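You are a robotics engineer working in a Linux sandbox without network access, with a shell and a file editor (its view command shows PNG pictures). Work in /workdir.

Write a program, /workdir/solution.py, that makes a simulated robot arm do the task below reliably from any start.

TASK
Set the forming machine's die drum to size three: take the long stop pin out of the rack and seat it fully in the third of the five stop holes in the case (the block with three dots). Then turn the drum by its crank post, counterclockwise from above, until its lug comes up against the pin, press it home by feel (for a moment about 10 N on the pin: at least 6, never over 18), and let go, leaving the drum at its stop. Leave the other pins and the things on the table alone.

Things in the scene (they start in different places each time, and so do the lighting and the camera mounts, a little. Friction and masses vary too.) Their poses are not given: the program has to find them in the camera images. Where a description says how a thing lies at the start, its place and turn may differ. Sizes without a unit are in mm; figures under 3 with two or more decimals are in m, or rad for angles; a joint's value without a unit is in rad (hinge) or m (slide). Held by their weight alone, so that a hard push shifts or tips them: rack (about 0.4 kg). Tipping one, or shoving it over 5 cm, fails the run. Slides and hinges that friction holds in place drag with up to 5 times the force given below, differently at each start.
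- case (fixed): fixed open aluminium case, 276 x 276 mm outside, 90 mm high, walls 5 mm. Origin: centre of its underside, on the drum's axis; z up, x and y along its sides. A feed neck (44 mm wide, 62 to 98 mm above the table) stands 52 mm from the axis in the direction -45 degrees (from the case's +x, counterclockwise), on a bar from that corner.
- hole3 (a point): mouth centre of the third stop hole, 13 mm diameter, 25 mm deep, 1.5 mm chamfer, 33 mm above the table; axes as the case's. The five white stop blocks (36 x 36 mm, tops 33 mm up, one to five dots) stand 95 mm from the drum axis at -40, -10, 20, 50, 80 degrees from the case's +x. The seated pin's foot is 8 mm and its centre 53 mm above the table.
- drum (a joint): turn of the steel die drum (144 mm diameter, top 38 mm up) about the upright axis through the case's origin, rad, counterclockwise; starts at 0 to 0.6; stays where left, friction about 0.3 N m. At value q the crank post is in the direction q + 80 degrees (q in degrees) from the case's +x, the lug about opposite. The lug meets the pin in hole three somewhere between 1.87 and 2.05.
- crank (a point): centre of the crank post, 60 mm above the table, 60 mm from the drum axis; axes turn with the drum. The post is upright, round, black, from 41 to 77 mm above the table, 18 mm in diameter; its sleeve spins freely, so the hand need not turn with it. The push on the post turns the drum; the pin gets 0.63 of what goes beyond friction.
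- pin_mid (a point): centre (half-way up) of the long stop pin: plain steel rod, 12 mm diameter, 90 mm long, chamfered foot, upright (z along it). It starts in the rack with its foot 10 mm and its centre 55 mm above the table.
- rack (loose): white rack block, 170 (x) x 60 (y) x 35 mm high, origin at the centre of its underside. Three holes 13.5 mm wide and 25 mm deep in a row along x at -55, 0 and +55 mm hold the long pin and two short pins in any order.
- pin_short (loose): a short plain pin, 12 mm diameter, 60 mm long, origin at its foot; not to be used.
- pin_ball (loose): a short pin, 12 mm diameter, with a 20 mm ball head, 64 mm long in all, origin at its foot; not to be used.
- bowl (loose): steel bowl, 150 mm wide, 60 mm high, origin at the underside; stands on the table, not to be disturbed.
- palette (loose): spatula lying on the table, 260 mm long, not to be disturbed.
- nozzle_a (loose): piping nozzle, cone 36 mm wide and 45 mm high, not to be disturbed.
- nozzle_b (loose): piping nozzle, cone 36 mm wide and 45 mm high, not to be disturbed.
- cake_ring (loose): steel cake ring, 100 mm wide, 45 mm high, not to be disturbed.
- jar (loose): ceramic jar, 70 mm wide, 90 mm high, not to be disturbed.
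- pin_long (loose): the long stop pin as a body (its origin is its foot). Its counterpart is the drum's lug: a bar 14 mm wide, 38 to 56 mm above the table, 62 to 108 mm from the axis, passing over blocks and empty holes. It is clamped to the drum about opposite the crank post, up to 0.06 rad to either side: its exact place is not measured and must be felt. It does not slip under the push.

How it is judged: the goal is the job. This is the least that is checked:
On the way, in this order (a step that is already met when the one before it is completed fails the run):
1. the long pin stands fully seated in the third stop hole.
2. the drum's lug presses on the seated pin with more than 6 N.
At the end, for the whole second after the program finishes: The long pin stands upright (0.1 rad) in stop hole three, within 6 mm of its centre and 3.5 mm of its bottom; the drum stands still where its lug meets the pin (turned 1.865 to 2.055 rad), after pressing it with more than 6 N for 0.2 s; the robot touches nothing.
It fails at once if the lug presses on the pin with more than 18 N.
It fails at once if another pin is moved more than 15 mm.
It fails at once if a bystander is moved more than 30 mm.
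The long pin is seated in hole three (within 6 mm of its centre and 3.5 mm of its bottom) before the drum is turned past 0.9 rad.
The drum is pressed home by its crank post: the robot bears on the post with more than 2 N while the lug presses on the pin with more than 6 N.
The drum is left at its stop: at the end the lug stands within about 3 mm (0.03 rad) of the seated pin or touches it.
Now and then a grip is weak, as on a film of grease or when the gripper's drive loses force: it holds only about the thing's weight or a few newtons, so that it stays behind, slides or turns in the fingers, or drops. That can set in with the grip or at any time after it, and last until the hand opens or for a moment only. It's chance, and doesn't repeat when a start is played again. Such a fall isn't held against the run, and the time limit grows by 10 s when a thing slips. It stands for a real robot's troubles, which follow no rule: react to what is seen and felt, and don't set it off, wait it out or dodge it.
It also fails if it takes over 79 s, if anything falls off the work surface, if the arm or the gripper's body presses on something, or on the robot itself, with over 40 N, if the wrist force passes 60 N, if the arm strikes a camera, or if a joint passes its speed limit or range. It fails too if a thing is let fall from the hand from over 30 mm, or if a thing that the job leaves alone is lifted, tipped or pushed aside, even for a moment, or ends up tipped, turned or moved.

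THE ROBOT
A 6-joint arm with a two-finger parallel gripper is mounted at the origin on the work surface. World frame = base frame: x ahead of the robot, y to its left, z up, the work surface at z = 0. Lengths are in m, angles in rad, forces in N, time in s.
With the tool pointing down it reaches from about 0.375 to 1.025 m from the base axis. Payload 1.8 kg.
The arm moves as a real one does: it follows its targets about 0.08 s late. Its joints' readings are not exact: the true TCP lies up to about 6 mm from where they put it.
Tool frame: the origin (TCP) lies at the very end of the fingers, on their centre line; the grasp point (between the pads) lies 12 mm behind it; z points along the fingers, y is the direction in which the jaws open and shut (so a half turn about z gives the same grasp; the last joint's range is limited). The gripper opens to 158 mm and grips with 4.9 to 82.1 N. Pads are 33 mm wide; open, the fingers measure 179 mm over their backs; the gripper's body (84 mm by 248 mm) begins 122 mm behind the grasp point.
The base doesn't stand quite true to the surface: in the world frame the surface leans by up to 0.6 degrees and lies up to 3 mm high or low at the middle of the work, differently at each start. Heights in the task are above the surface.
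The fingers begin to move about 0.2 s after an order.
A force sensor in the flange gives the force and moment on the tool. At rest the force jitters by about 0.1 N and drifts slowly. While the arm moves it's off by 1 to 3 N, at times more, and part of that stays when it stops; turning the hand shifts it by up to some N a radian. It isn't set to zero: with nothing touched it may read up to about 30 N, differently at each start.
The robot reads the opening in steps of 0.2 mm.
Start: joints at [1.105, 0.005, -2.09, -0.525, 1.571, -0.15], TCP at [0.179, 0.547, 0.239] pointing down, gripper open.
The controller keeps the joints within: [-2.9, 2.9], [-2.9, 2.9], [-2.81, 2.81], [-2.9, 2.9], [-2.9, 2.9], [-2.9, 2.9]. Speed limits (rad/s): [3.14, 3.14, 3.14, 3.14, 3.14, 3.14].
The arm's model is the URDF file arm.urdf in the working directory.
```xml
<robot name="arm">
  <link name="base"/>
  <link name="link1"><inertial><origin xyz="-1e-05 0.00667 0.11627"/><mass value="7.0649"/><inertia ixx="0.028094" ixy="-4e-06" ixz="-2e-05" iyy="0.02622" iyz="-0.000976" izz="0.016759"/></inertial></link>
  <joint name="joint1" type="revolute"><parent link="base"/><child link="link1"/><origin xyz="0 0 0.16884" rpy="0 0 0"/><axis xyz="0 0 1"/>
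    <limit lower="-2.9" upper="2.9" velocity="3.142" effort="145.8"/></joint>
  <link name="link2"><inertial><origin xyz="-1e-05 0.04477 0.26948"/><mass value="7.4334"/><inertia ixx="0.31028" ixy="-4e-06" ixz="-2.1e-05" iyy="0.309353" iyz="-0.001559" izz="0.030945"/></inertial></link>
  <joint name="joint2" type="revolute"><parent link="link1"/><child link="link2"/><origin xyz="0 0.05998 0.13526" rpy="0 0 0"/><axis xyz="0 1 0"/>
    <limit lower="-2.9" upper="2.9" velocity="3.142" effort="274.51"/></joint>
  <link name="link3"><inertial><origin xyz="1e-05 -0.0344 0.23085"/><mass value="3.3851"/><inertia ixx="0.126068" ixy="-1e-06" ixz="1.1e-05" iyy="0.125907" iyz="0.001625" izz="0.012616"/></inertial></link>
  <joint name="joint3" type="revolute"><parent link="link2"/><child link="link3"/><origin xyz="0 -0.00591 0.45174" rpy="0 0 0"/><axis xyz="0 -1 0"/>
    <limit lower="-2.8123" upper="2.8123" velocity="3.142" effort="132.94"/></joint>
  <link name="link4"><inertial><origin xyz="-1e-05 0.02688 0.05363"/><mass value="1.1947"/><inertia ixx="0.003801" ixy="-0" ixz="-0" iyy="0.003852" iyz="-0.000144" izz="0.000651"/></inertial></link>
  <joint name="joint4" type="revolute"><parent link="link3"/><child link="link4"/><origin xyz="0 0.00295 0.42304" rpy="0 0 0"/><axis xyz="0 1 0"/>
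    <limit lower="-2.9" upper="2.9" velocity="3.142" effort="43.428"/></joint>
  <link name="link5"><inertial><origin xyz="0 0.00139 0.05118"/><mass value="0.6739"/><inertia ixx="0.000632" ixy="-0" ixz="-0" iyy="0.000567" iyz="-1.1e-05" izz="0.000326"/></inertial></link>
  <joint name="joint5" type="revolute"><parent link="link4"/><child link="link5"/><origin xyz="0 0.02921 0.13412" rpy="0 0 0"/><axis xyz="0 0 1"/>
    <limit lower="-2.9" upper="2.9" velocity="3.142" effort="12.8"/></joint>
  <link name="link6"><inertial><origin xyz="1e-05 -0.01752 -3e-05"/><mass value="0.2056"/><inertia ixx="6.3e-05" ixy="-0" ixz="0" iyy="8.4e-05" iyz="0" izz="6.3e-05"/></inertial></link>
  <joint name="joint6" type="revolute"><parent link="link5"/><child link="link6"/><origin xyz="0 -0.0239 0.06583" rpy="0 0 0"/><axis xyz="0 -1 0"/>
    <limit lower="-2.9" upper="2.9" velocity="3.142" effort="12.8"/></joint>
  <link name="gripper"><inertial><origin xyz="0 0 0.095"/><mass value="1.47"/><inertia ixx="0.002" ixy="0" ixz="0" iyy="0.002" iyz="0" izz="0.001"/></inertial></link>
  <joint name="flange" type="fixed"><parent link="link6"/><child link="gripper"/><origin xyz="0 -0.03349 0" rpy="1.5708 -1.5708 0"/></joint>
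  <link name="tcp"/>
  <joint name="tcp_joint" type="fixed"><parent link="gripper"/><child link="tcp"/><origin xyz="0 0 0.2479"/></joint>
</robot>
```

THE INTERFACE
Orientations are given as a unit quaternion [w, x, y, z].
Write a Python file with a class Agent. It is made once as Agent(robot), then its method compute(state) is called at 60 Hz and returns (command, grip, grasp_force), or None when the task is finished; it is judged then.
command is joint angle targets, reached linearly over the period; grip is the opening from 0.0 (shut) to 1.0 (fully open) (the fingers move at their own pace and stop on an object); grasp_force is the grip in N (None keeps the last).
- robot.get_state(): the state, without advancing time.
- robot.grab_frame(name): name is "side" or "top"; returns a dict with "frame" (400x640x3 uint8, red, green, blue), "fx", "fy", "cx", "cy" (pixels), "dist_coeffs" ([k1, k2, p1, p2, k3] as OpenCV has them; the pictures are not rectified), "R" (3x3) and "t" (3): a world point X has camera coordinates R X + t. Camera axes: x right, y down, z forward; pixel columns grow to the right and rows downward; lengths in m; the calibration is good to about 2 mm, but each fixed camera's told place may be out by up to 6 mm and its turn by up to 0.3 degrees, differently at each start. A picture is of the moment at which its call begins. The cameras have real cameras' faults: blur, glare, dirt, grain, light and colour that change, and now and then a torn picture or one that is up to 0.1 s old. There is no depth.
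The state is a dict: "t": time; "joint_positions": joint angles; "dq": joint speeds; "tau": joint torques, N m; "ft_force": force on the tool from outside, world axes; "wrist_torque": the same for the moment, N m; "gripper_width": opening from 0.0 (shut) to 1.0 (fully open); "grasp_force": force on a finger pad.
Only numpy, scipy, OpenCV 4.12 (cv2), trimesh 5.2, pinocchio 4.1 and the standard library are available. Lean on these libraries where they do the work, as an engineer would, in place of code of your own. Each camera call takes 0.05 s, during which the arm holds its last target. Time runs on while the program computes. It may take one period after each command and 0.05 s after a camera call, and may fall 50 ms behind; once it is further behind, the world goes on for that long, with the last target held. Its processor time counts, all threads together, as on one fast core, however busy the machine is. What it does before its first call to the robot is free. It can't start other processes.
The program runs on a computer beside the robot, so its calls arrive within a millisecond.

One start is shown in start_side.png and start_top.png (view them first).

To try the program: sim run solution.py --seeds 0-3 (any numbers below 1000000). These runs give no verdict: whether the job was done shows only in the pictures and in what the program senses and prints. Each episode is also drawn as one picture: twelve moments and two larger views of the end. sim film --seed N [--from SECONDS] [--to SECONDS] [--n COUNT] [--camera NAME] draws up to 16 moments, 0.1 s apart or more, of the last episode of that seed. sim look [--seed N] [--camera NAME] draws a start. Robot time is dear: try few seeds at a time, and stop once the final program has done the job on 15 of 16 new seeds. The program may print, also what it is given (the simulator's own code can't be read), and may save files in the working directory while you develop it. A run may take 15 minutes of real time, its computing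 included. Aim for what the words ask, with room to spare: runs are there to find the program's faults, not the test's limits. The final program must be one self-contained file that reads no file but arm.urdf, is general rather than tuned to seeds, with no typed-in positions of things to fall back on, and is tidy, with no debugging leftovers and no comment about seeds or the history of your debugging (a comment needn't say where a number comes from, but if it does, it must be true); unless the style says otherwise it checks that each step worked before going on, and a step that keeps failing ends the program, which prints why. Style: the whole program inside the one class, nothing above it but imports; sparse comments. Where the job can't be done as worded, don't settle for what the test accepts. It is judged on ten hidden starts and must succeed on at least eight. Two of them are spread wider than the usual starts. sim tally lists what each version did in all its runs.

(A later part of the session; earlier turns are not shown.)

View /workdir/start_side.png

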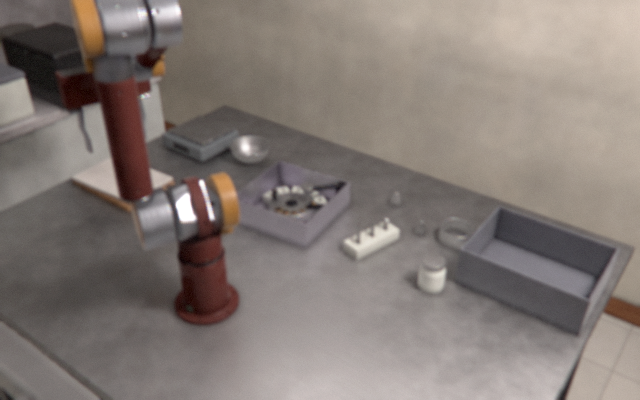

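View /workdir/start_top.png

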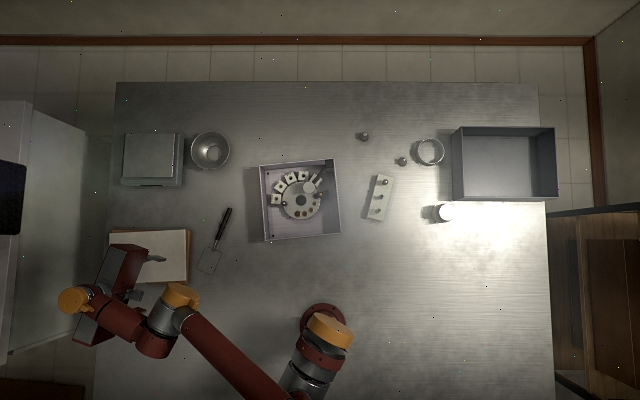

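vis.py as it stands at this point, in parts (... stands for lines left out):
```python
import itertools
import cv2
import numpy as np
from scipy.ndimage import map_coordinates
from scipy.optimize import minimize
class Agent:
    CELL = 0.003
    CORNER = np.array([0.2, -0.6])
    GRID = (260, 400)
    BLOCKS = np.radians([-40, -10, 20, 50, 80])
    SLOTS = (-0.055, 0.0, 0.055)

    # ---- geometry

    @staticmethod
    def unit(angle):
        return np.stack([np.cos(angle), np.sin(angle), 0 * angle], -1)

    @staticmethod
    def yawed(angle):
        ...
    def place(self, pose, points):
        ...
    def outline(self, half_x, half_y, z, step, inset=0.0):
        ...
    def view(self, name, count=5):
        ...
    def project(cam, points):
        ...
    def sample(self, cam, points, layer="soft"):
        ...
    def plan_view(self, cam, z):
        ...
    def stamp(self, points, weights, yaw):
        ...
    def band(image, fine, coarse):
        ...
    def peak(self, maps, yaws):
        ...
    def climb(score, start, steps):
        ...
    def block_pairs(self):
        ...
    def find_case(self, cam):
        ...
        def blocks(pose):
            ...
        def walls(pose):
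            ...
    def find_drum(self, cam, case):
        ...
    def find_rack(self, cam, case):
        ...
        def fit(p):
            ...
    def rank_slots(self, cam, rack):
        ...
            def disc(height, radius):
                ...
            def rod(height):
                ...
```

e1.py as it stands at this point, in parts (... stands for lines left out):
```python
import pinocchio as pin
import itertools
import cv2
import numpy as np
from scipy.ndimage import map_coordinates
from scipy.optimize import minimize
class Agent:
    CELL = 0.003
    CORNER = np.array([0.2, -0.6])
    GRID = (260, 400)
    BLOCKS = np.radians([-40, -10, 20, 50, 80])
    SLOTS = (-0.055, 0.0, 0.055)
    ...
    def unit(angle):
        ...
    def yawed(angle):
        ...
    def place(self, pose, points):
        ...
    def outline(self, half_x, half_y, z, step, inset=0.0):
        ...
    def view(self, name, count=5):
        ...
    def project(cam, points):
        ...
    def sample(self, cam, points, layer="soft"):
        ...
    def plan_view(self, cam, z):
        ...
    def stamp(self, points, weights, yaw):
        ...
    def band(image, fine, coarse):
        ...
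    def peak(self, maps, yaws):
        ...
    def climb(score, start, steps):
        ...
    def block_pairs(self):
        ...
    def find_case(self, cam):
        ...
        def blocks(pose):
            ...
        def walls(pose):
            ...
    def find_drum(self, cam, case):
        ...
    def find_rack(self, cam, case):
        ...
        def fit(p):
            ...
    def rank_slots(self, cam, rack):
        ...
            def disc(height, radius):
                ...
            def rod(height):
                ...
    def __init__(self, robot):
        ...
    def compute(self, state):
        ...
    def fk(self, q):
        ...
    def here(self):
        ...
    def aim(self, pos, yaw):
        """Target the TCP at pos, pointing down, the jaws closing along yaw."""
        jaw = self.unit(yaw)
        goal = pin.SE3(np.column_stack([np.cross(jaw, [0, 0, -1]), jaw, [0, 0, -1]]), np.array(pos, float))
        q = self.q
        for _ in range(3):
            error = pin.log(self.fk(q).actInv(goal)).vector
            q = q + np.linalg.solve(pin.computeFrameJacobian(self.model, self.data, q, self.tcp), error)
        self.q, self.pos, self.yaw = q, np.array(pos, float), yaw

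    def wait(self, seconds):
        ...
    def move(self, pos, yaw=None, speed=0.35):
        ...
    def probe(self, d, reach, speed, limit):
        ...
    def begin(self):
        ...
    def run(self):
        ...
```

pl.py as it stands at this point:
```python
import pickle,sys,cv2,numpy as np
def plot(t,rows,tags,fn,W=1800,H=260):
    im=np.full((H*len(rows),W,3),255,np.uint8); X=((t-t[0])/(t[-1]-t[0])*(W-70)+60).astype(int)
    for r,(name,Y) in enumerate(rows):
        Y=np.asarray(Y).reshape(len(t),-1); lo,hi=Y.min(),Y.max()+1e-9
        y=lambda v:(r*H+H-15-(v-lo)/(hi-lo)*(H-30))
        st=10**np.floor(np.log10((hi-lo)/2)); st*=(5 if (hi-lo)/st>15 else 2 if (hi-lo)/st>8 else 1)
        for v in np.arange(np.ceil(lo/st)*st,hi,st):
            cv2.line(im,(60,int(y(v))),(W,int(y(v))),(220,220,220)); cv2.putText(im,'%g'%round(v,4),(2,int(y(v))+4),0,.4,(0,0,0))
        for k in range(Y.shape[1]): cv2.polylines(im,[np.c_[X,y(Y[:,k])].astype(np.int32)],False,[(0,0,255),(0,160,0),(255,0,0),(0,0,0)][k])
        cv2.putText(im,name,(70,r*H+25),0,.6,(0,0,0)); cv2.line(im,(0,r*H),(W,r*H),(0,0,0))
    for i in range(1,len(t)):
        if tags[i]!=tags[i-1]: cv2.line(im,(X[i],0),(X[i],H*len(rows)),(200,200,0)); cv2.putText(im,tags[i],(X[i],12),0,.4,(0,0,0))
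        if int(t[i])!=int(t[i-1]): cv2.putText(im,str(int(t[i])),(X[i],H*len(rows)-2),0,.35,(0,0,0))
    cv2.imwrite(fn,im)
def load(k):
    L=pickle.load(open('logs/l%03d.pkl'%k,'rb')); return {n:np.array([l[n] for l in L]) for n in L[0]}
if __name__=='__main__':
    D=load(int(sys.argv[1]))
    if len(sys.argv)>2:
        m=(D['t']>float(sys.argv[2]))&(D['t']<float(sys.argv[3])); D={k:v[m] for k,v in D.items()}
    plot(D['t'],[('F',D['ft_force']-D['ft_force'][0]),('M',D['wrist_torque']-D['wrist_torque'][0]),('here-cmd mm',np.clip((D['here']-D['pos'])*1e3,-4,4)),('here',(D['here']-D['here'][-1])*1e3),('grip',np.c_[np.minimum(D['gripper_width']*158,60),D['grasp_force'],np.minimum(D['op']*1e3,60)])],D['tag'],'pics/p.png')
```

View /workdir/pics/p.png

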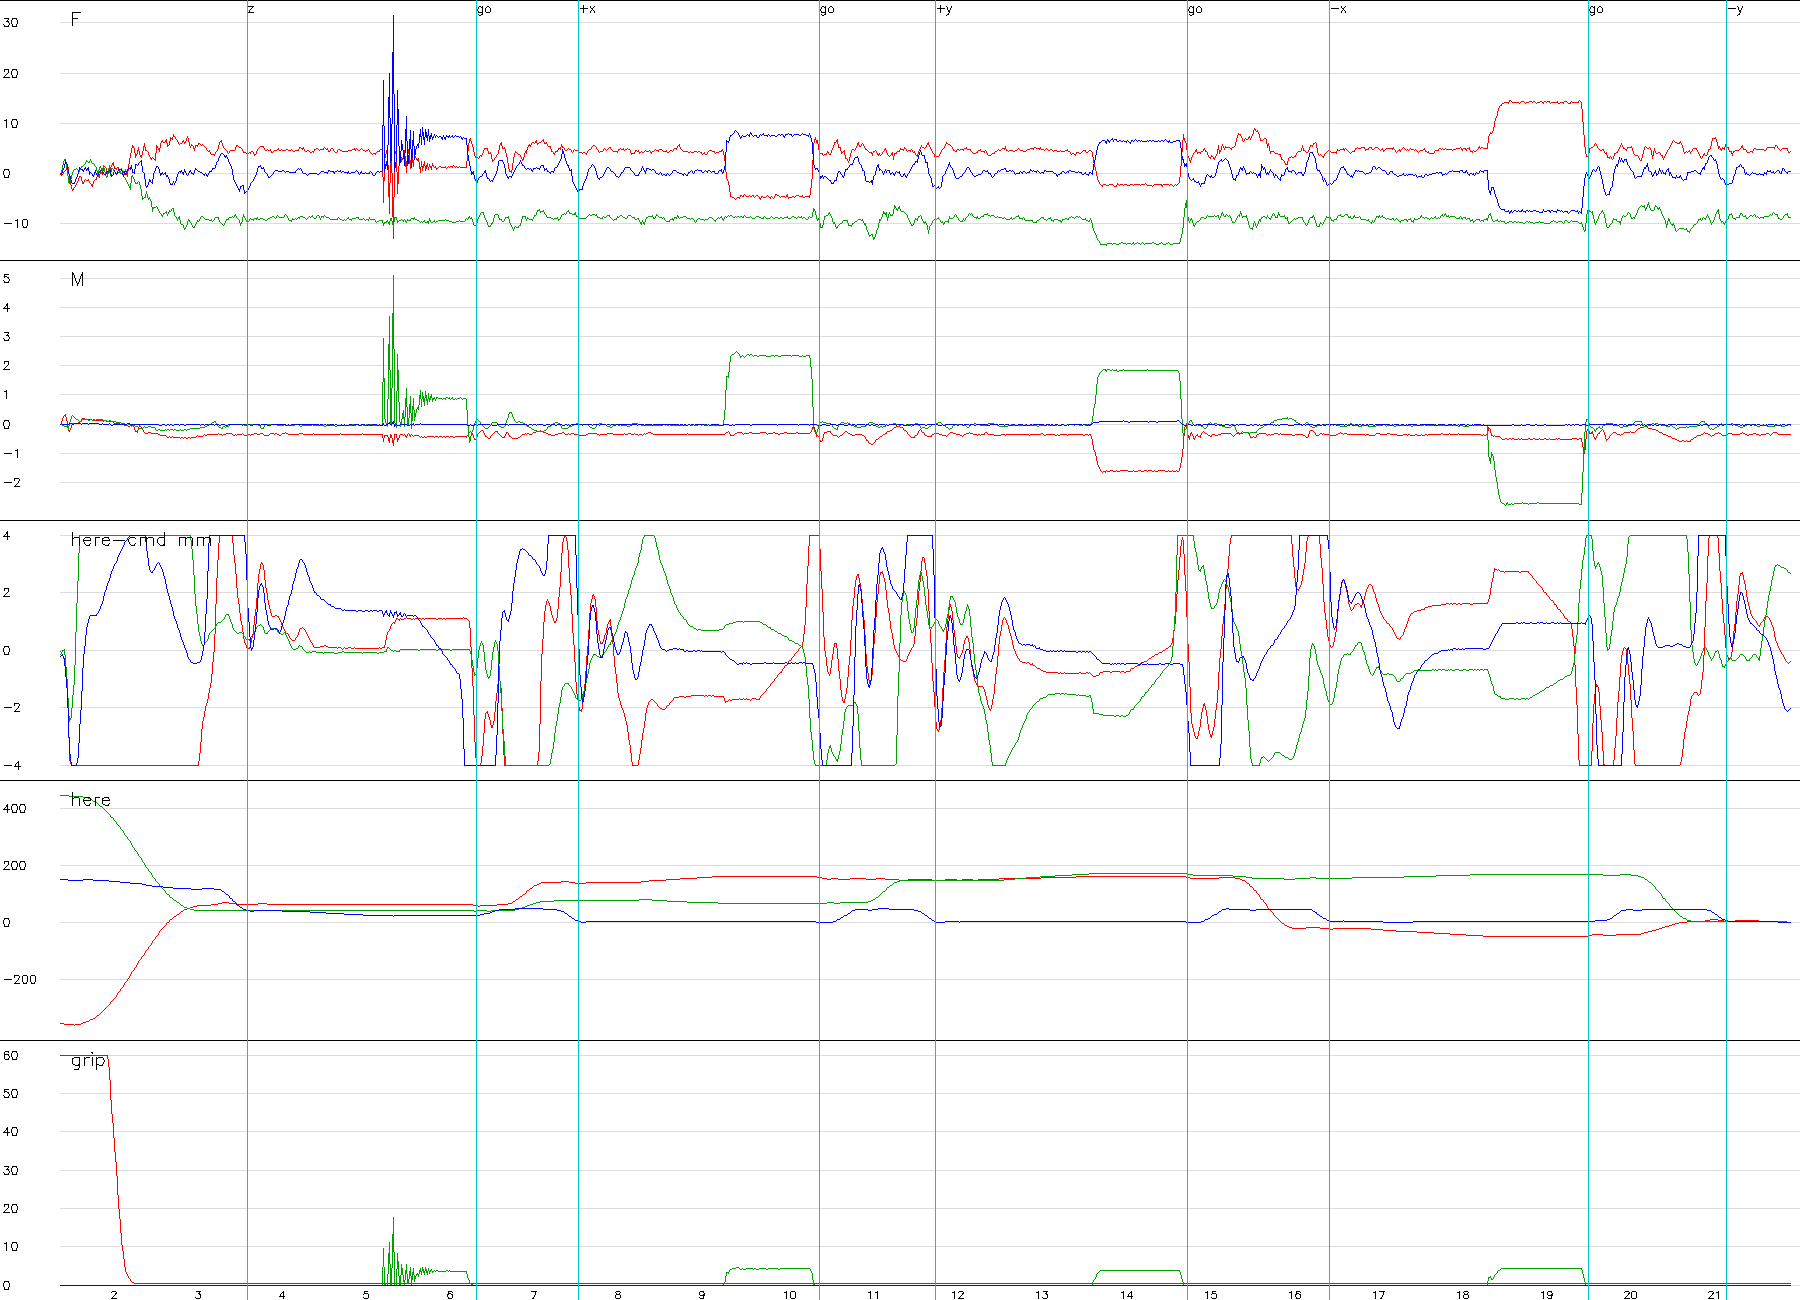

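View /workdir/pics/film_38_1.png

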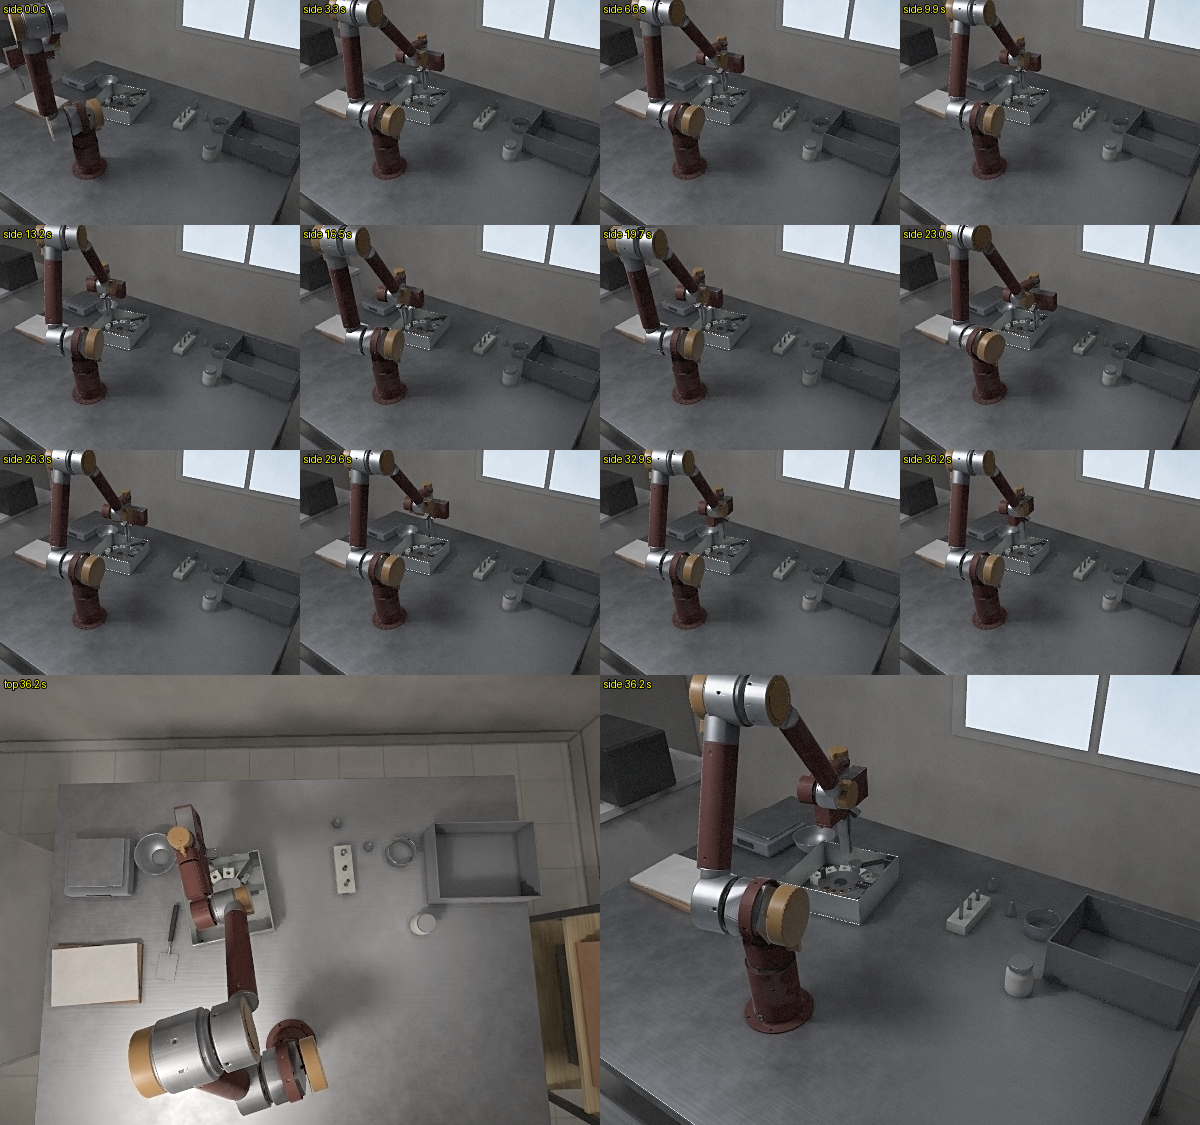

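```bash
cd /workdir; python - <<'E'
from pl import *
np.set_printoptions(precision=2,suppress=True,linewidth=200)
D=load(1)
for a,b,stp in((5.3,6.5,2),(7.9,10.6,3)):
  i0=np.searchsorted(D['t'],a)
  for i in range(i0,np.searchsorted(D['t'],b),stp):
    print('%.2f'%D['t'][i],(D['pos'][i]-D['pos'][i0])*1e3,(D['here'][i]-D['pos'][i0])*1e3,D['ft_force'][i]-D['ft_force'][i0],D['wrist_torque'][i]-D['wrist_torque'][i0],(D['joint_positions'][i]-D['q'][i])*1e3,D['tau'][i][:4])
E
```

```text
5.31 [0. 0. 0.] [0.62 0.07 1.22] [0. 0. 0.] [0. 0. 0.] [ 0.07 -1.62  0.77  0.59 -0.07  0.36] [ -7.76 -17.66  12.59  -7.37]
5.34 [0. 0. 0.] [0.79 0.02 1.38] [-0.95  0.22  1.48] [ 0.03  0.08 -0.  ] [-0.09 -1.76  0.58 -0.21  0.04  0.37] [ -7.76 -16.96  12.11  -7.87]
5.38 [0. 0. 0.] [ 0.97 -0.04  1.14] [-17.86  -1.47  30.82] [-0.37  5.18  0.11] [-0.11 -0.98  0.92 -0.57 -0.18 -0.18] [ -7.81 -17.58  12.1   -7.43]
5.41 [0. 0. 0.] [ 1.1  -0.04  1.36] [-0.27  0.5   1.93] [ 0.02 -0.04 -0.01] [-0.15 -1.3   0.62 -1.4  -0.12  0.38] [ -7.8  -16.56  12.14  -7.49]
5.44 [0. 0. 0.] [ 1.02 -0.05  1.22] [-1.74 -0.02  0.95] [-0.05  0.29 -0.02] [-0.13 -1.09  0.92 -0.65 -0.16  0.43] [ -7.77 -16.67  12.09  -7.48]
5.47 [0. 0. 0.] [1.07 0.01 1.16] [-2.68  0.16  5.88] [ 0.02  0.16 -0.01] [-0.14 -0.92  0.68 -1.45  0.04  0.44] [ -7.78 -16.66  12.07  -7.52]
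5.51 [0. 0. 0.] [1.1  0.03 1.26] [-0.32  0.11  0.74] [0.02 0.01 0.01] [-0.11 -1.06  0.86 -1.09  0.03  0.34] [ -7.79 -16.63  12.    -7.47]
5.54 [0. 0. 0.] [1.09 0.02 1.21] [-0.24  0.05  0.74] [ 0.03  0.03 -0.01] [-0.15 -0.97  0.85 -1.1   0.07  0.39] [ -7.73 -16.39  11.92  -7.48]
5.58 [0. 0. 0.] [1.1  0.03 1.18] [-3.94 -0.18  7.76] [-0.03  1.04  0.01] [-0.14 -0.91  0.78 -1.34  0.08  0.24] [ -7.75 -16.04  11.77  -7.33]
5.61 [0. 0. 0.] [1.09 0.   1.18] [-3.65  0.04  7.6 ] [-0.05  0.95  0.03] [-0.12 -0.9   0.83 -1.23 -0.04  0.3 ] [ -7.7  -15.59  11.58  -7.27]
5.64 [0. 0. 0.] [1.1  0.01 1.2 ] [-1.8   0.09  3.73] [-0.02  0.39  0.01] [-0.12 -0.94  0.81 -1.26 -0.    0.33] [ -7.66 -15.57  11.4   -7.18]
5.67 [0.   0.   0.13] [ 1.08 -0.01  1.19] [-1.98 -0.03  4.35] [-0.02  0.57  0.  ] [-0.16 -0.66  0.77 -1.46  0.02  0.37] [ -7.56 -17.39  11.2   -7.07]
5.71 [0.   0.   0.27] [1.07 0.   1.18] [-2.66 -0.3   5.01] [-0.05  0.69  0.01] [-0.11 -0.37  0.66 -1.87 -0.05  0.35] [ -7.6  -17.37  11.29  -6.94]
5.74 [0.  0.  0.4] [1.08 0.01 1.18] [-2.57 -0.11  5.11] [-0.06  0.71  0.  ] [-0.07 -0.11  0.58 -2.22 -0.1   0.32] [ -7.58 -18.27  11.41  -6.76]
5.78 [0.   0.   0.53] [1.1  0.01 1.21] [-2.97 -0.23  5.73] [-0.04  0.75  0.01] [-0.13  0.14  0.51 -2.59 -0.02  0.33] [ -7.61 -19.58  11.62  -6.54]
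5.81 [0.   0.   0.67] [1.09 0.01 1.19] [-3.14  0.24  5.52] [-0.04  0.84  0.01] [-0.12  0.44  0.43 -2.94 -0.01  0.29] [ -7.59 -20.73  11.75  -6.3 ]
5.84 [0.  0.  0.8] [1.1  0.02 1.2 ] [-3.03 -0.42  5.97] [-0.05  0.85  0.  ] [-0.08  0.71  0.35 -3.34 -0.08  0.3 ] [ -7.59 -21.82  11.99  -6.07]
5.88 [0.   0.   0.93] [1.09 0.01 1.18] [-3.62 -0.45  6.38] [-0.06  0.9  -0.  ] [-0.1   1.02  0.27 -3.66 -0.06  0.31] [ -7.59 -22.93  12.09  -5.86]
5.91 [0.   0.   1.07] [1.11 0.02 1.2 ] [-3.78 -0.05  6.4 ] [-0.07  0.95  0.01] [-0.11  1.26  0.18 -4.05  0.    0.28] [ -7.63 -24.    12.29  -5.66]
5.94 [0.  0.  1.2] [1.11 0.   1.2 ] [-3.75 -0.18  6.39] [-0.06  0.97  0.01] [-0.12  1.52  0.09 -4.4  -0.04  0.28] [ -7.64 -25.08  12.48  -5.45]
5.97 [0.   0.   1.33] [1.09 0.02 1.19] [-3.86 -0.17  6.81] [-0.06  0.96  0.01] [-0.06  1.82  0.   -4.75 -0.08  0.28] [ -7.61 -26.18  12.61  -5.26]
6.01 [0.   0.   1.47] [1.1  0.   1.19] [-3.98 -0.12  6.77] [-0.06  0.97  0.01] [-0.11  2.09 -0.08 -5.11 -0.06  0.28] [ -7.59 -27.21  12.81  -4.97]
6.04 [0.  0.  1.6] [1.1 0.  1.2] [-3.7  -0.36  6.75] [-0.08  0.97  0.01] [-0.11  2.34 -0.18 -5.47 -0.07  0.26] [ -7.6  -28.33  12.95  -4.74]
6.08 [0.   0.   1.73] [1.08 0.01 1.18] [-3.85 -0.38  6.83] [-0.06  0.97 -0.  ] [-0.1   2.63 -0.29 -5.83 -0.06  0.29] [ -7.62 -29.38  13.09  -4.55]
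6.11 [0.   0.   1.87] [1.1  0.02 1.19] [-3.77 -0.4   6.88] [-0.06  0.95  0.01] [-0.1   2.91 -0.33 -6.18 -0.04  0.29] [ -7.61 -30.46  13.27  -4.27]
6.14 [0. 0. 2.] [1.08 0.   1.17] [-3.75 -0.22  6.69] [-0.06  0.96  0.02] [-0.12  3.19 -0.45 -6.54 -0.03  0.27] [ -7.58 -31.52  13.47  -4.15]
6.17 [0.   0.   2.35] [1.08 0.03 1.18] [-3.75 -0.24  6.6 ] [-0.03  0.97  0.01] [-0.08  3.9  -0.69 -7.5  -0.04  0.31] [ -7.61 -32.52  13.57  -3.91]
6.21 [0.  0.  4.1] [1.11 0.01 1.21] [-3.76 -0.25  6.41] [-0.05  0.95  0.02] [ -0.09   7.42  -1.83 -12.24  -0.06   0.28] [ -7.59 -36.39  14.08  -3.37]
6.24 [0. 0. 7.] [1.08 0.   1.17] [-3.79  0.26  6.29] [-0.07  0.92  0.01] [ -0.1   13.31  -3.85 -20.06  -0.07   0.29] [ -7.58 -49.62  16.1   -1.54]
6.28 [0.  0.  9.9] [0.98 0.   1.22] [1.73 0.62 1.05] [ 0.08 -0.57 -0.02] [ -0.19  18.87  -5.7  -27.02   0.13   0.39] [ -7.62 -55.91  19.62  -0.56]
6.31 [ 0.    0.   11.65] [-0.3  -0.24  1.32] [ 1.13  0.46 -0.87] [ 0.1  -0.25 -0.02] [ -0.55  20.32  -6.88 -25.94   0.39   0.37] [ -7.53 -59.54  24.13  -0.99]
6.34 [ 0.  0. 12.] [-2.96 -0.9   1.69] [-1.16 -1.12 -1.65] [-0.13  0.09  0.  ] [ -0.68  16.32  -8.59 -17.97  -0.83   0.36] [ -7.34 -52.51  27.89  -2.6 ]
6.38 [ 0.    0.   12.32] [-4.74 -0.49  2.9 ] [-1.71 -0.05 -2.56] [-0.03  0.25 -0.01] [ -0.12  12.01  -9.31 -11.12  -0.11   0.37] [ -7.24 -44.25  29.95  -3.6 ]
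6.41 [ 0.    0.   13.94] [-4.47  0.2   4.93] [-1.45  1.29 -1.31] [0.13 0.12 0.  ] [  0.56  11.59  -9.15 -11.65   0.71   0.36] [ -7.24 -44.09  28.21  -3.01]
6.44 [ 0.    0.   16.78] [-3.17  0.12  7.23] [-0.69  1.5  -0.76] [ 0.13 -0.01 -0.01] [  0.3   14.34  -9.17 -17.39   0.62   0.37] [ -7.42 -48.9   26.47  -1.84]
6.47 [ 0.    0.   19.92] [-2.22 -0.61  9.26] [-0.01  0.33 -0.13] [-0.04 -0.09 -0.  ] [ -0.55  17.58  -9.41 -22.35  -0.32   0.39] [ -7.4  -54.14  25.92  -1.28]
7.91 [0. 0. 0.] [ 0.66 -0.    0.41] [0. 0. 0.] [0. 0. 0.] [-0.13  0.2   1.39  0.59  0.   -0.02] [  8.52 -39.    13.75  -7.71]
7.96 [0. 0. 0.] [1.04 0.19 0.78] [ 0.58 -0.27  0.11] [ 0.03 -0.06 -0.  ] [ 0.01  0.11  1.91  0.33  0.15 -0.03] [  8.43 -39.09  13.07  -7.75]
8.01 [ 0.9  -0.43  0.  ] [0.42 0.08 0.16] [-0.31 -0.74 -0.73] [-0.01  0.03  0.01] [ 0.82 -0.83 -0.88 -0.08 -0.    0.74] [  7.98 -37.47  13.63  -7.7 ]
8.06 [ 1.8  -0.86  0.  ] [ 0.18  0.05 -0.16] [ 0.14 -0.27 -1.49] [0.01 0.01 0.02] [ 1.6  -1.79 -3.22 -0.8   0.01  1.57] [  5.62 -31.93  17.36  -7.4 ]
8.11 [ 2.71 -1.29  0.  ] [0.61 0.1  0.35] [ 0.43 -0.37 -0.32] [0.01 0.01 0.02] [ 2.38 -3.35 -4.95 -2.09  0.02  2.35] [  3.16 -26.04  21.88  -6.86]
8.16 [ 3.61 -1.72  0.  ] [0.95 0.15 0.59] [ 0.34 -0.36  0.44] [ 0.   -0.03  0.03] [ 3.18 -4.55 -6.67 -3.32 -0.    3.11] [  0.78 -25.44  26.42  -6.11]
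8.21 [ 4.51 -2.15  0.  ] [ 0.72  0.18 -0.29] [-0.86 -0.05 -0.07] [-0.    0.05  0.01] [ 4.03 -4.37 -8.41 -3.73  0.02  3.89] [ -1.83 -26.88  27.18  -5.39]
8.26 [ 5.41 -2.59  0.  ] [ 1.1   0.21 -1.03] [ 0.04 -0.6  -1.08] [-0.01  0.07  0.02] [ 4.75 -3.58 -9.09 -4.35  0.07  3.78] [ -4.7  -29.79  28.06  -4.48]
8.31 [ 6.32 -3.02  0.  ] [ 2.63  0.29 -0.66] [-0.57 -0.82 -0.61] [-0.01  0.05  0.03] [ 5.42 -3.29 -8.37 -5.5  -0.05  3.25] [ -7.86 -29.64  27.32  -3.6 ]
8.36 [ 7.22 -3.45  0.  ] [4.58 0.57 0.18] [-0.17 -1.57 -0.17] [0.01 0.   0.  ] [ 6.22 -3.19 -6.96 -6.63  0.    2.9 ] [-10.1  -28.66  26.12  -2.46]
8.41 [ 8.12 -3.88  0.  ] [6.25 0.76 0.79] [-0.24  0.01  0.18] [0.08 0.   0.02] [ 6.79 -3.1  -5.89 -7.39  0.4   2.59] [-10.44 -28.25  25.81  -1.9 ]
8.46 [ 9.02 -4.31  0.  ] [7.3  0.06 0.8 ] [-0.18  0.12 -0.01] [0.05 0.   0.01] [ 6.45 -2.94 -5.19 -6.36  0.22  2.36] [-10.07 -28.19  25.86  -2.14]
8.51 [ 9.93 -4.74  0.  ] [ 8.05 -1.1   0.47] [-0.06  0.42 -0.7 ] [-0.01  0.01  0.02] [ 5.54 -2.68 -4.99 -5.07 -0.06  2.16] [ -9.15 -28.88  26.34  -2.33]
8.56 [10.83 -5.17  0.  ] [ 8.78 -2.11  0.09] [ 0.07 -0.36 -0.55] [0.01 0.02 0.01] [ 4.73 -2.36 -4.93 -4.14 -0.04  2.02] [ -8.96 -29.41  26.65  -2.38]
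8.61 [11.73 -5.6   0.  ] [ 9.68 -2.96 -0.03] [-0.21 -0.8  -1.15] [-0.    0.01  0.02] [ 4.11 -2.25 -4.77 -3.55  0.02  1.89] [ -9.23 -29.4   26.71  -2.4 ]
8.66 [12.63 -6.03  0.  ] [10.74 -3.81  0.  ] [-0.25 -1.03 -1.16] [-0.01  0.03  0.01] [ 3.45 -2.21 -4.53 -3.25  0.05  1.8 ] [ -9.15 -29.32  26.55  -2.31]
8.71 [13.54 -6.46  0.  ] [11.82 -4.67  0.06] [-0.05 -0.92 -0.1 ] [0.   0.02 0.01] [ 2.82 -2.21 -4.3  -3.01  0.01  1.72] [ -9.   -29.23  26.44  -2.31]
8.76 [14.44 -6.89  0.  ] [12.79 -5.49  0.03] [ 0.69  0.06 -0.52] [-0.    0.01  0.01] [ 2.28 -2.17 -4.19 -2.73 -0.06  1.64] [ -8.92 -29.28  26.47  -2.31]
8.81 [15.34 -7.33  0.  ] [13.72 -6.14  0.02] [ 0.12 -0.33 -0.77] [0.01 0.01 0.01] [ 1.95 -2.18 -4.13 -2.49 -0.01  1.61] [ -9.04 -29.4   26.54  -2.29]
8.86 [16.24 -7.76  0.  ] [14.64 -6.74 -0.  ] [-0.28 -0.31 -1.14] [0.01 0.02 0.  ] [ 1.7  -2.16 -4.07 -2.31 -0.01  1.53] [ -9.08 -29.51  26.57  -2.32]
8.91 [17.15 -8.19  0.  ] [15.53 -7.35 -0.04] [-0.23 -0.69 -0.41] [0.   0.02 0.  ] [ 1.44 -2.14 -4.07 -2.14 -0.02  1.5 ] [ -9.05 -29.52  26.64  -2.3 ]
8.96 [18.05 -8.62  0.  ] [16.47 -7.87 -0.03] [-0.18 -0.82 -0.48] [-0.    0.02  0.01] [ 1.33 -2.15 -4.02 -2.09 -0.03  1.48] [ -9.06 -29.6   26.63  -2.29]
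9.01 [18.95 -9.05  0.  ] [17.36 -8.33 -0.03] [-0.28 -0.48 -0.19] [0.   0.03 0.01] [ 1.26 -2.17 -4.02 -1.99  0.02  1.45] [ -9.09 -29.68  26.62  -2.28]
9.06 [19.85 -9.48  0.  ] [18.26 -8.79 -0.04] [-0.77 -0.61 -0.58] [-0.01  0.03  0.01] [ 1.22 -2.15 -4.   -1.93  0.01  1.42] [ -9.09 -29.72  26.66  -2.22]
9.11 [20.75 -9.91  0.  ] [19.15 -9.23 -0.05] [-0.71 -0.74 -0.61] [-0.01  0.02 -0.01] [ 1.21 -2.17 -4.   -1.85 -0.    1.39] [ -9.12 -29.79  26.62  -2.3 ]
9.16 [ 21.66 -10.34   0.  ] [20.05 -9.66 -0.05] [ 0.05 -0.26 -0.49] [0.   0.02 0.02] [ 1.2  -2.17 -4.   -1.85  0.02  1.37] [ -9.16 -29.88  26.66  -2.27]
9.21 [ 22.56 -10.77   0.  ] [ 20.95 -10.09  -0.06] [-0.65 -0.99 -0.82] [-0.    0.02  0.02] [ 1.2  -2.14 -3.97 -1.81  0.01  1.36] [ -9.15 -29.9   26.74  -2.29]
9.26 [ 23.46 -11.2    0.  ] [ 21.86 -10.5   -0.04] [-0.31 -0.5  -0.26] [ 0.01  0.02 -0.  ] [ 1.23 -2.18 -3.98 -1.8   0.    1.37] [ -9.17 -30.01  26.69  -2.3 ]
9.31 [ 24.36 -11.64   0.  ] [ 22.74 -10.9   -0.05] [-0.17 -0.88 -0.48] [0.01 0.01 0.03] [ 1.26 -2.18 -4.   -1.79  0.02  1.33] [ -9.15 -30.08  26.72  -2.28]
9.36 [ 24.67 -11.78   0.  ] [ 22.91 -10.89  -0.24] [-6.19  0.03  5.37] [0.08 1.65 0.02] [ 0.96 -1.87 -3.18  0.08  1.28  0.76] [ -9.43 -28.79  27.63  -2.94]
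9.41 [ 24.67 -11.78   0.  ] [ 22.93 -10.85  -0.35] [-9.45 -0.14  7.11] [-0.03  2.45  0.01] [ 1.06 -1.45 -1.93  2.18  1.17  0.32] [-10.63 -27.82  27.73  -3.51]
9.46 [ 24.67 -11.78   0.  ] [ 22.95 -10.8   -0.47] [-9.67 -0.2   7.57] [0.03 2.55 0.02] [ 0.96 -1.16 -1.52  2.77  1.55  0.08] [-10.59 -27.34  28.28  -3.49]
9.51 [ 24.67 -11.78   0.  ] [ 22.94 -10.78  -0.49] [-8.93 -0.02  6.28] [0.05 2.35 0.04] [ 0.98 -1.13 -1.49  2.83  1.57 -0.02] [-10.36 -27.29  28.53  -3.41]
9.56 [ 24.67 -11.78   0.  ] [ 22.95 -10.78  -0.47] [-8.7   0.08  6.58] [0.03 2.33 0.03] [ 1.05 -1.14 -1.46  2.81  1.4  -0.  ] [-10.29 -27.45  28.48  -3.38]
9.61 [ 24.67 -11.78   0.  ] [ 22.95 -10.8   -0.47] [-8.97 -0.27  6.64] [0.06 2.4  0.02] [ 0.94 -1.14 -1.45  2.87  1.62 -0.04] [-10.2  -27.55  28.46  -3.43]
9.66 [ 24.67 -11.78   0.  ] [ 22.96 -10.8   -0.46] [-9.06 -0.52  6.6 ] [0.04 2.37 0.03] [ 0.97 -1.16 -1.46  2.83  1.51 -0.05] [-10.15 -27.61  28.47  -3.43]
9.71 [ 24.67 -11.78   0.  ] [ 22.93 -10.77  -0.48] [-9.01 -0.16  6.48] [0.04 2.37 0.02] [ 1.04 -1.14 -1.48  2.84  1.45 -0.05] [-10.18 -27.59  28.45  -3.41]
9.76 [ 24.54 -11.72   0.  ] [ 22.95 -10.78  -0.45] [-9.28 -0.47  6.84] [0.06 2.4  0.02] [ 0.87 -1.01 -1.18  2.98  1.61 -0.14] [-10.18 -27.6   28.4   -3.38]
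9.81 [ 24.36 -11.64   0.  ] [ 22.95 -10.78  -0.45] [-9.24 -0.49  6.79] [0.03 2.37 0.03] [ 0.79 -0.76 -0.74  3.16  1.45 -0.29] [ -9.72 -28.72  27.66  -3.48]
9.86 [ 24.18 -11.55   0.  ] [ 22.94 -10.77  -0.46] [-9.57 -0.3   6.6 ] [0.04 2.39 0.02] [ 0.64 -0.49 -0.31  3.31  1.48 -0.46] [ -9.33 -29.84  26.8   -3.55]
9.91 [ 24.   -11.46   0.  ] [ 22.94 -10.79  -0.48] [-9.35 -0.49  6.82] [0.06 2.39 0.02] [ 0.43 -0.23  0.14  3.54  1.57 -0.56] [ -8.94 -30.92  25.93  -3.69]
9.96 [ 23.82 -11.38   0.  ] [ 22.97 -10.8   -0.46] [-9.   -0.49  6.93] [0.01 2.38 0.02] [ 0.3   0.02  0.62  3.72  1.48 -0.73] [ -8.7  -31.99  25.06  -3.8 ]
10.01 [ 23.64 -11.29   0.  ] [ 22.96 -10.79  -0.45] [-9.18 -0.39  6.94] [0.03 2.4  0.02] [ 0.15  0.26  1.04  3.91  1.54 -0.88] [ -8.35 -32.97  24.23  -3.95]
10.06 [ 23.46 -11.2    0.  ] [ 22.97 -10.78  -0.46] [-8.8  -0.03  6.98] [0.04 2.4  0.03] [ 0.    0.53  1.5   4.09  1.55 -1.01] [ -8.04 -33.93  23.38  -4.06]
10.11 [ 23.28 -11.12   0.  ] [ 22.96 -10.79  -0.45] [-9.49 -0.22  6.95] [0.04 2.39 0.02] [-0.13  0.74  1.92  4.28  1.46 -1.16] [ -7.73 -34.89  22.58  -4.2 ]
10.16 [ 23.1  -11.03   0.  ] [ 22.99 -10.82  -0.45] [-9.12 -0.22  6.97] [0.04 2.39 0.02] [-0.34  1.03  2.41  4.5   1.51 -1.34] [ -7.39 -35.89  21.74  -4.25]
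10.21 [ 22.92 -10.95   0.  ] [ 22.98 -10.79  -0.44] [-9.17 -0.26  6.73] [0.05 2.39 0.02] [-0.44  1.25  2.81  4.65  1.52 -1.44] [ -7.06 -36.9   20.85  -4.38]
10.26 [ 22.54 -10.76   0.  ] [ 22.96 -10.8   -0.45] [-9.43 -0.24  6.92] [0.02 2.38 0.03] [-0.74  1.76  3.71  5.08  1.47 -1.78] [ -6.81 -37.83  20.05  -4.53]
10.31 [19.73 -9.42  0.  ] [ 22.95 -10.77  -0.47] [-9.22 -0.57  6.62] [0.03 2.4  0.02] [-3.06  5.67 10.55  8.03  1.55 -4.09] [ -4.39 -43.92  15.94  -4.95]
10.36 [15.73 -7.51  0.  ] [ 22.93 -10.78  -0.48] [-4.87 -0.18  5.05] [0.17 1.38 0.02] [-6.44 11.08 19.66 11.21  1.64 -7.52] [  4.23 -60.8   10.89  -6.6 ]
10.41 [13.88 -6.63  0.  ] [ 21.35 -11.98  -1.35] [ 1.62 -0.35  0.22] [-0.07 -0.25  0.02] [-8.49 12.54 20.12 11.57 -0.56 -7.33] [  9.45 -63.44   8.66  -7.86]
10.46 [13.84 -6.61  0.19] [ 16.89 -12.86  -3.05] [-0.65 -2.22 -1.71] [-0.24  0.1   0.01] [-8.77  9.27 10.6   9.49 -1.32 -4.32] [ 11.62 -57.28  16.42  -8.21]
10.51 [13.84 -6.61  2.43] [ 13.93 -11.1   -3.95] [-0.79 -0.06 -1.34] [0.08 0.12 0.01] [-6.67 10.92  3.75  2.85  0.6  -2.83] [  8.34 -60.3   17.99  -8.29]
10.56 [13.84 -6.61  8.  ] [12.96 -9.96 -3.22] [-0.74  0.68 -2.08] [0.11 0.08 0.  ] [-4.99 18.04 -1.09 -9.6   0.82 -2.02] [  6.52 -68.25  17.19  -6.41]
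```

```bash
cd /workdir; python - <<'E'
s=open('vis.py').read()
s=s[s.index('    # ---- geometry'):]
s='\n'.join(l for l in s.split('\n') if 'self.dbg' not in l)
open('vis.txt','w').write(s)
E
cat > head.txt <<'E'
import itertools
from collections import deque

import cv2
import numpy as np
import pinocchio as pin
from scipy.ndimage import map_coordinates
from scipy.optimize import minimize


class Agent:
    """Finds the case and rack in the top camera, ties them to the arm by touch, seats the pin and feels the drum home."""

    RATE = 60
    STROKE = 0.158
    LEVER = 0.248
    UP = np.array([0.0, 0.0, 1.0])
    CELL = 0.003
    CORNER = np.array([0.2, -0.6])
    GRID = (260, 400)
    BLOCKS = np.radians([-40, -10, 20, 50, 80])
    SLOTS = (-0.055, 0.0, 0.055)

    class Failed(Exception):
        pass

    def __init__(self, robot):
        cv2.setNumThreads(1)
        self.robot = robot
        self.model = pin.buildModelFromUrdf("arm.urdf")
        self.data = self.model.createData()
        self.tcp = self.model.getFrameId("tcp")
        self.opening, self.squeeze = self.STROKE, 40.0
        self.wrenches = deque(maxlen=self.RATE)
        self.plan = self.run()

    def compute(self, state):
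        self.state = state
        self.wrenches.append(np.concatenate([state["ft_force"], state["wrist_torque"]]))
        try:
            next(self.plan)
        except StopIteration:
            return None
        except self.Failed as why:
            print("Stopped:", why)
            return None
        return self.q, self.opening / self.STROKE, self.squeeze

E
cat > mot.txt <<'E'

    # ---- motion and touch

    def fk(self, q):
        pin.framesForwardKinematics(self.model, self.data, np.asarray(q))
        return self.data.oMf[self.tcp].copy()

    def here(self):
        return self.fk(self.state["joint_positions"]).translation.copy()

    def width(self):
        return self.state["gripper_width"] * self.STROKE

    def force(self, count=2):
        """Force at the fingertips; the level part is taken from the moment, which is the quieter signal."""
        w = np.mean(list(self.wrenches)[-count:], axis=0)
        return np.array([-w[4] / self.LEVER, w[3] / self.LEVER, w[2]])

    def aim(self, pos, yaw):
        """Target the TCP at pos, pointing down, the jaws closing along yaw."""
        jaw = self.unit(yaw)
        goal = pin.SE3(np.column_stack([np.cross(jaw, -self.UP), jaw, -self.UP]), np.array(pos))
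        q = self.q
        for _ in range(2):
            error = pin.log(self.fk(q).actInv(goal)).vector
            q = q + np.linalg.solve(pin.computeFrameJacobian(self.model, self.data, q, self.tcp), error)
        self.q, self.pos, self.yaw = q, np.array(pos), yaw

    def jaw_yaw(self, yaw, pos, bias=0.0):
        """Of the equivalent jaw directions, the one that keeps the last joint nearest its middle."""
        middle = np.arctan2(pos[1], pos[0]) - np.pi / 2 + bias
        return yaw + np.pi * round((middle - yaw) / np.pi)

    def wait(self, seconds):
        for _ in range(round(seconds * self.RATE)):
            yield

    def ease(self, seconds):
        s = np.linspace(0, 1, int(seconds * self.RATE) + 2)[1:]
        return s ** 3 * (10 - 15 * s + 6 * s * s)

    def move(self, pos, yaw=None):
        p0, y0 = self.pos, self.yaw
        yaw = y0 if yaw is None else yaw
        way = np.linalg.norm(pos - p0)
        for s in self.ease(max(way / 0.35, abs(yaw - y0) / 1.3, 2.4 * np.sqrt(way))):
            self.aim(p0 + s * (pos - p0), y0 + s * (yaw - y0))
            yield

    def rise(self, z):
        yield from self.move(np.array([*self.pos[:2], z]))

    def jaws(self, opening, squeeze):
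        """Order an opening and wait until the fingers have come to rest."""
        self.opening, self.squeeze = opening, squeeze
        yield from self.wait(0.3)
        for _ in range(20):
            before = self.width()
            yield from self.wait(0.1)
            if abs(self.width() - before) < 0.0003:
                return

    def probe(self, direction, reach, speed):
        """Creep until something is felt; gives the place of the touch, or None."""
        yield from self.wait(0.25)
        zero, start = self.force(12), self.pos
        limit = 4.0 if direction[2] else 2.5
        while (self.pos - start) @ direction < reach:
            if (zero - self.force(1)) @ direction > limit:
                touch = self.here()
                yield from self.wait(0.2)
                if (zero - self.force(8)) @ direction > limit / 2:
                    return touch
            self.aim(self.pos + direction * speed / self.RATE, self.yaw)
            yield
        return None

    # ---- the job

    def survey(self):
        for _ in range(3):
            cam = self.view("top")
            self.case, case_score = self.find_case(cam)
            self.drum, drum_score = self.find_drum(cam, self.case)
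            self.rack, rack_score = self.find_rack(cam, self.case)
            yield
            if case_score > 0.7 and drum_score > 0.15 and rack_score > 0.6:
                self.slots = self.rank_slots(cam, self.rack)
                return
        raise self.Failed("the case, the drum or the rack was not recognised")

    def touch_off(self):
        """Feel the feed neck and two walls, and shift the seen poses to where the arm finds them."""
        seen = self.case.copy()
        self.opening = 0.0
        above = self.place(self.case, [0.037, -0.037, 0.15])
        yield from self.move(above, self.jaw_yaw(self.case[3] + np.pi / 2, above))
        # The seen height is the less sure one, so start from above both it and the nominal table.
        yield from self.rise(0.112 + max(0.0, self.case[2] / 2))
        touch = yield from self.probe(-self.UP, 0.035, 0.012)
        if touch is None:
            raise self.Failed("the feed neck was not felt")
        self.case[2] = touch[2] - 0.098
        yield from self.rise(self.case[2] + 0.115)
        for axis, start, finger in ((0, [0.094, 0.035, 0.078], 0.0163), (1, [0.085, 0.1, 0.078], 0.0102)):
            out = self.unit(self.case[3] + axis * np.pi / 2)
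            if axis == 0:
                yield from self.move(self.place(self.case, start) + 0.037 * self.UP)
            yield from self.move(self.place(self.case, start))
            touch = yield from self.probe(out, 0.045, 0.02)
            if touch is None:
                raise self.Failed("a wall of the case was not felt")
            self.case[:3] += out * ((touch - self.case[:3]) @ out + finger - 0.133)
            yield from self.move(self.pos - 0.012 * out)
        self.rack[:3] += (self.case - seen)[:3]
        self.note("offset", (self.case - seen)[:3] * 1e3) #D

    def pick(self):
        """Pinch the pin's top along the row, which proves it the long one and centres it; then grip it across."""
        yield from self.rise(self.case[2] + 0.135)
        for slot in self.slots:
            top = self.place(self.rack, [slot, 0, 0.1])
            along = self.jaw_yaw(self.rack[3], top)
            self.opening = 0.032
            yield from self.move(top + 0.035 * self.UP, along)
            yield from self.move(top - 0.016 * self.UP)
            yield from self.wait(0.2)
            zero = self.force(8) #D
            yield from self.jaws(0.0, 15.0)
            self.note("pinch", self.width() * 1e3, self.force(8) - zero, (self.here() - top) * 1e3) #D
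            if 0.009 < self.width() < 0.015:
                break
            yield from self.jaws(0.032, 15.0)
            yield from self.rise(top[2] + 0.035)
        else:
            raise self.Failed("no long pin was found in the rack")
        self.slots = [slot]
        top[:2] = self.here()[:2]
        yield from self.jaws(0.036, 15.0)
        yield from self.move(top - 0.016 * self.UP, self.jaw_yaw(along + np.pi / 2, top))
        yield from self.move(top - 0.042 * self.UP)
        yield from self.wait(0.2)
        zero = self.force(8) #D
        yield from self.jaws(0.0, 60.0)
        self.note("grip", self.width() * 1e3, self.force(8) - zero, (self.here() - top) * 1e3, self.state["grasp_force"]) #D
        self.foot = np.array([*(top - self.here())[:2] @ np.outer(*[self.unit(self.yaw + np.pi / 2)[:2]] * 2), -0.048])
        yield from self.rise(self.pos[2] + 0.04)
        yield from self.rise(self.case[2] + 0.2)

    def insert(self):
        hole = self.place(self.case, 0.095 * self.unit(self.BLOCKS[2]) + 0.033 * self.UP)
        yaw = self.jaw_yaw(self.case[3] + np.pi / 2, hole)
        target = hole - self.yawed(yaw - self.yaw) @ self.foot
        yield from self.move(np.array([*target[:2], self.pos[2]]), yaw)
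        yield from self.move(target + 0.016 * self.UP)
        yield from self.wait(0.25)
        zero = self.force(12)
        self.tag = "in" #D
        pressed = 0
        while pressed < 12 and self.pos[2] > target[2] - 0.036:
            f = self.force(3) - zero
            side = f[:2] * max(0.0, 1 - 1.0 / (np.linalg.norm(f[:2]) + 1e-9))
            down = 0.015 * np.clip(1 - f[2] / 14, -0.3, 1)
            self.aim(self.pos + np.array([*np.clip(0.001 * side, -0.006, 0.006), -down]) / self.RATE, self.yaw)
            pressed = pressed + 1 if f[2] > 9 else 0
            yield
        self.note("in", (self.here() - target) * 1e3, (self.pos - target) * 1e3, f) #D
        yield from self.jaws(0.03, 20.0)
        yield from self.rise(hole[2] + 0.085)
        yield from self.jaws(0.0, 20.0)
        yield from self.rise(hole[2] + 0.075)
        touch = yield from self.probe(-self.UP, 0.02, 0.01)
        self.note("top", None if touch is None else (touch - hole) * 1e3) #D
        yield from self.rise(hole[2] + 0.085)

    def crank(self):
        """Push the post round with one pad, the jaws loosely about it, so that nothing binds radially."""
        gap = 0.036

        def post(q):
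            return self.place(self.case, 0.06 * self.unit(q + np.radians(80)) + 0.05 * self.UP)

        def tangent(q):
            return self.case[3] + q + np.radians(170)

        def hand(q):
            return post(q) + (gap / 2 - 0.009) * self.unit(tangent(q))

        def angle():
            offset = self.here() - (self.width() / 2 - 0.009) * self.unit(self.yaw - turn) - self.case[:3]
            return (np.arctan2(offset[1], offset[0]) - self.case[3] - np.radians(80) + 2) % (2 * np.pi) - 2

        turn = self.jaw_yaw(tangent(1.0), self.case) - tangent(1.0)
        self.opening, self.squeeze = gap, 80.0
        q = self.drum
        yield from self.move(post(q) + 0.068 * self.UP, tangent(q) + turn)
        yield from self.move(post(q))
        yield from self.wait(0.2)
        self.tag = "turn" #D
        zero = self.force(8)
        q -= (gap / 2 - 0.009) / 0.06
        yield from self.move(hand(q))
        speed = 0
        while q < 1.68:
            speed = min(speed + 1.0 / self.RATE, 0.5 if q > self.drum + 0.1 else 0.25, 0.07 + 1.5 * (1.68 - q))
            q += speed / self.RATE
            self.aim(hand(q), tangent(q) + turn)
            yield
        self.tag = "feel" #D
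        free, drag = [], None
        while q < 2.3:
            q += 0.06 / self.RATE
            self.aim(hand(q), tangent(q) + turn)
            push = (zero - self.force(3)) @ self.unit(tangent(q))
            if angle() < 1.78:
                free.append(push)
            elif push - np.median(free) > 15:
                break
            yield
        self.tag = "hold" #D
        yield from self.wait(0.4)
        self.note("press", angle(), q, np.median(free), (zero - self.force(12)) @ self.unit(tangent(q)), self.width()) #D
        self.tag = "leave" #D
        yield from self.move(post(angle()))
        yield from self.rise(self.case[2] + 0.15)

    def run(self):
        self.q = np.array(self.state["joint_positions"])
        start = self.fk(self.q)
        self.pos, self.yaw = start.translation.copy(), np.arctan2(start.rotation[1, 1], start.rotation[0, 1])
        yield from self.survey()
        self.tag = "touch" #D
        yield from self.touch_off()
        self.tag = "pick" #D
        yield from self.pick()
        self.tag = "insert" #D
        yield from self.insert()
        self.tag = "crank" #D
        yield from self.crank()
E
cat > dbg.txt <<'E'


_c = Agent.compute
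def _note(s, *a):
    np.set_printoptions(precision=2, suppress=True)
    print('%.1f' % s.state['t'], *[round(x, 3) if isinstance(x, float) else x for x in a])
def _compute(s, state):
    if not hasattr(s, 'log'): s.log = []; s.tag = ''
    r = _c(s, state)
    T = s.fk(state['joint_positions'])
    s.log.append(dict(state, pos=s.pos.copy(), here=T.translation.copy(), yaw=s.yaw, tag=s.tag, q=s.q.copy(), op=s.opening, f=s.force(1)))
    if r is None:
        import pickle, os
        k = len(os.listdir('logs')); print('log', k, 'max j6', max(abs(l['q'][5]) for l in s.log).round(2))
        pickle.dump(s.log, open('logs/l%03d.pkl' % k, 'wb'))
    return r
Agent.compute = _compute; Agent.note = _note
E
cat > mk.sh <<'E'
cat head.txt vis.txt mot.txt dbg.txt > dev.py
cat head.txt vis.txt mot.txt | grep -v '#D$' > solution.py
E
sh mk.sh; sed -i "s/('M',D\['wrist_torque'\]-D\['wrist_torque'\]\[0\])/('f',D['f']-D['f'][0])/" pl.py; sim run dev.py --seeds 0-1
```

```text
seed 0: ran (47.24 s, 1.26 s of it while the program computed)
  peaks (forces smoothed over 0.04 s; joint_speed as a share of its limit): {'wrist_N': 25.31, 'joint_speed': 0.83}
  printed:
    11.0 offset [-1.37  0.48  6.93]
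    14.3 pinch 11.118 [-0.41  0.11  0.84] [  0.5  -0.3 -15.5]
    17.2 grip 10.714 [ 0.31 -0.42  0.88] [ -0.36  -0.01 -43.17] 59.981
    23.9 in [  0.73   0.52 -24.78] [ -1.41  -0.13 -27.01] [-9.33 -0.81 14.37]
    27.6 top [-0.43  0.41 64.99]
    44.7 press 1.988 2.3 17.839 20.14 0.036
    log 2 max j6 2.11
seed 1: ran (50.31 s, 1.29 s of it while the program computed)
  peaks (forces smoothed over 0.04 s; joint_speed as a share of its limit): {'wrist_N': 20.56, 'joint_speed': 0.79}
  printed:
    11.5 offset [10.99 -4.51  6.36]
    15.1 pinch 11.321 [-0.12 -0.01  0.44] [  0.02  -0.02 -16.42]
    18.0 grip 10.916 [0.13 0.42 0.78] [ -0.12  -0.89 -41.57] 59.669
    25.4 in [  0.01   0.05 -35.11] [  0.     0.   -36.21] [-0.06 -0.   -0.22]
    29.8 top None
    47.8 press 2.04 2.301 14.953 15.115 0.036
    log 3 max j6 1.88
seed 0 drawn, picture: /workdir/pics/film_40_0.png
seed 1 drawn, picture: /workdir/pics/film_40_1.png
2 run
```

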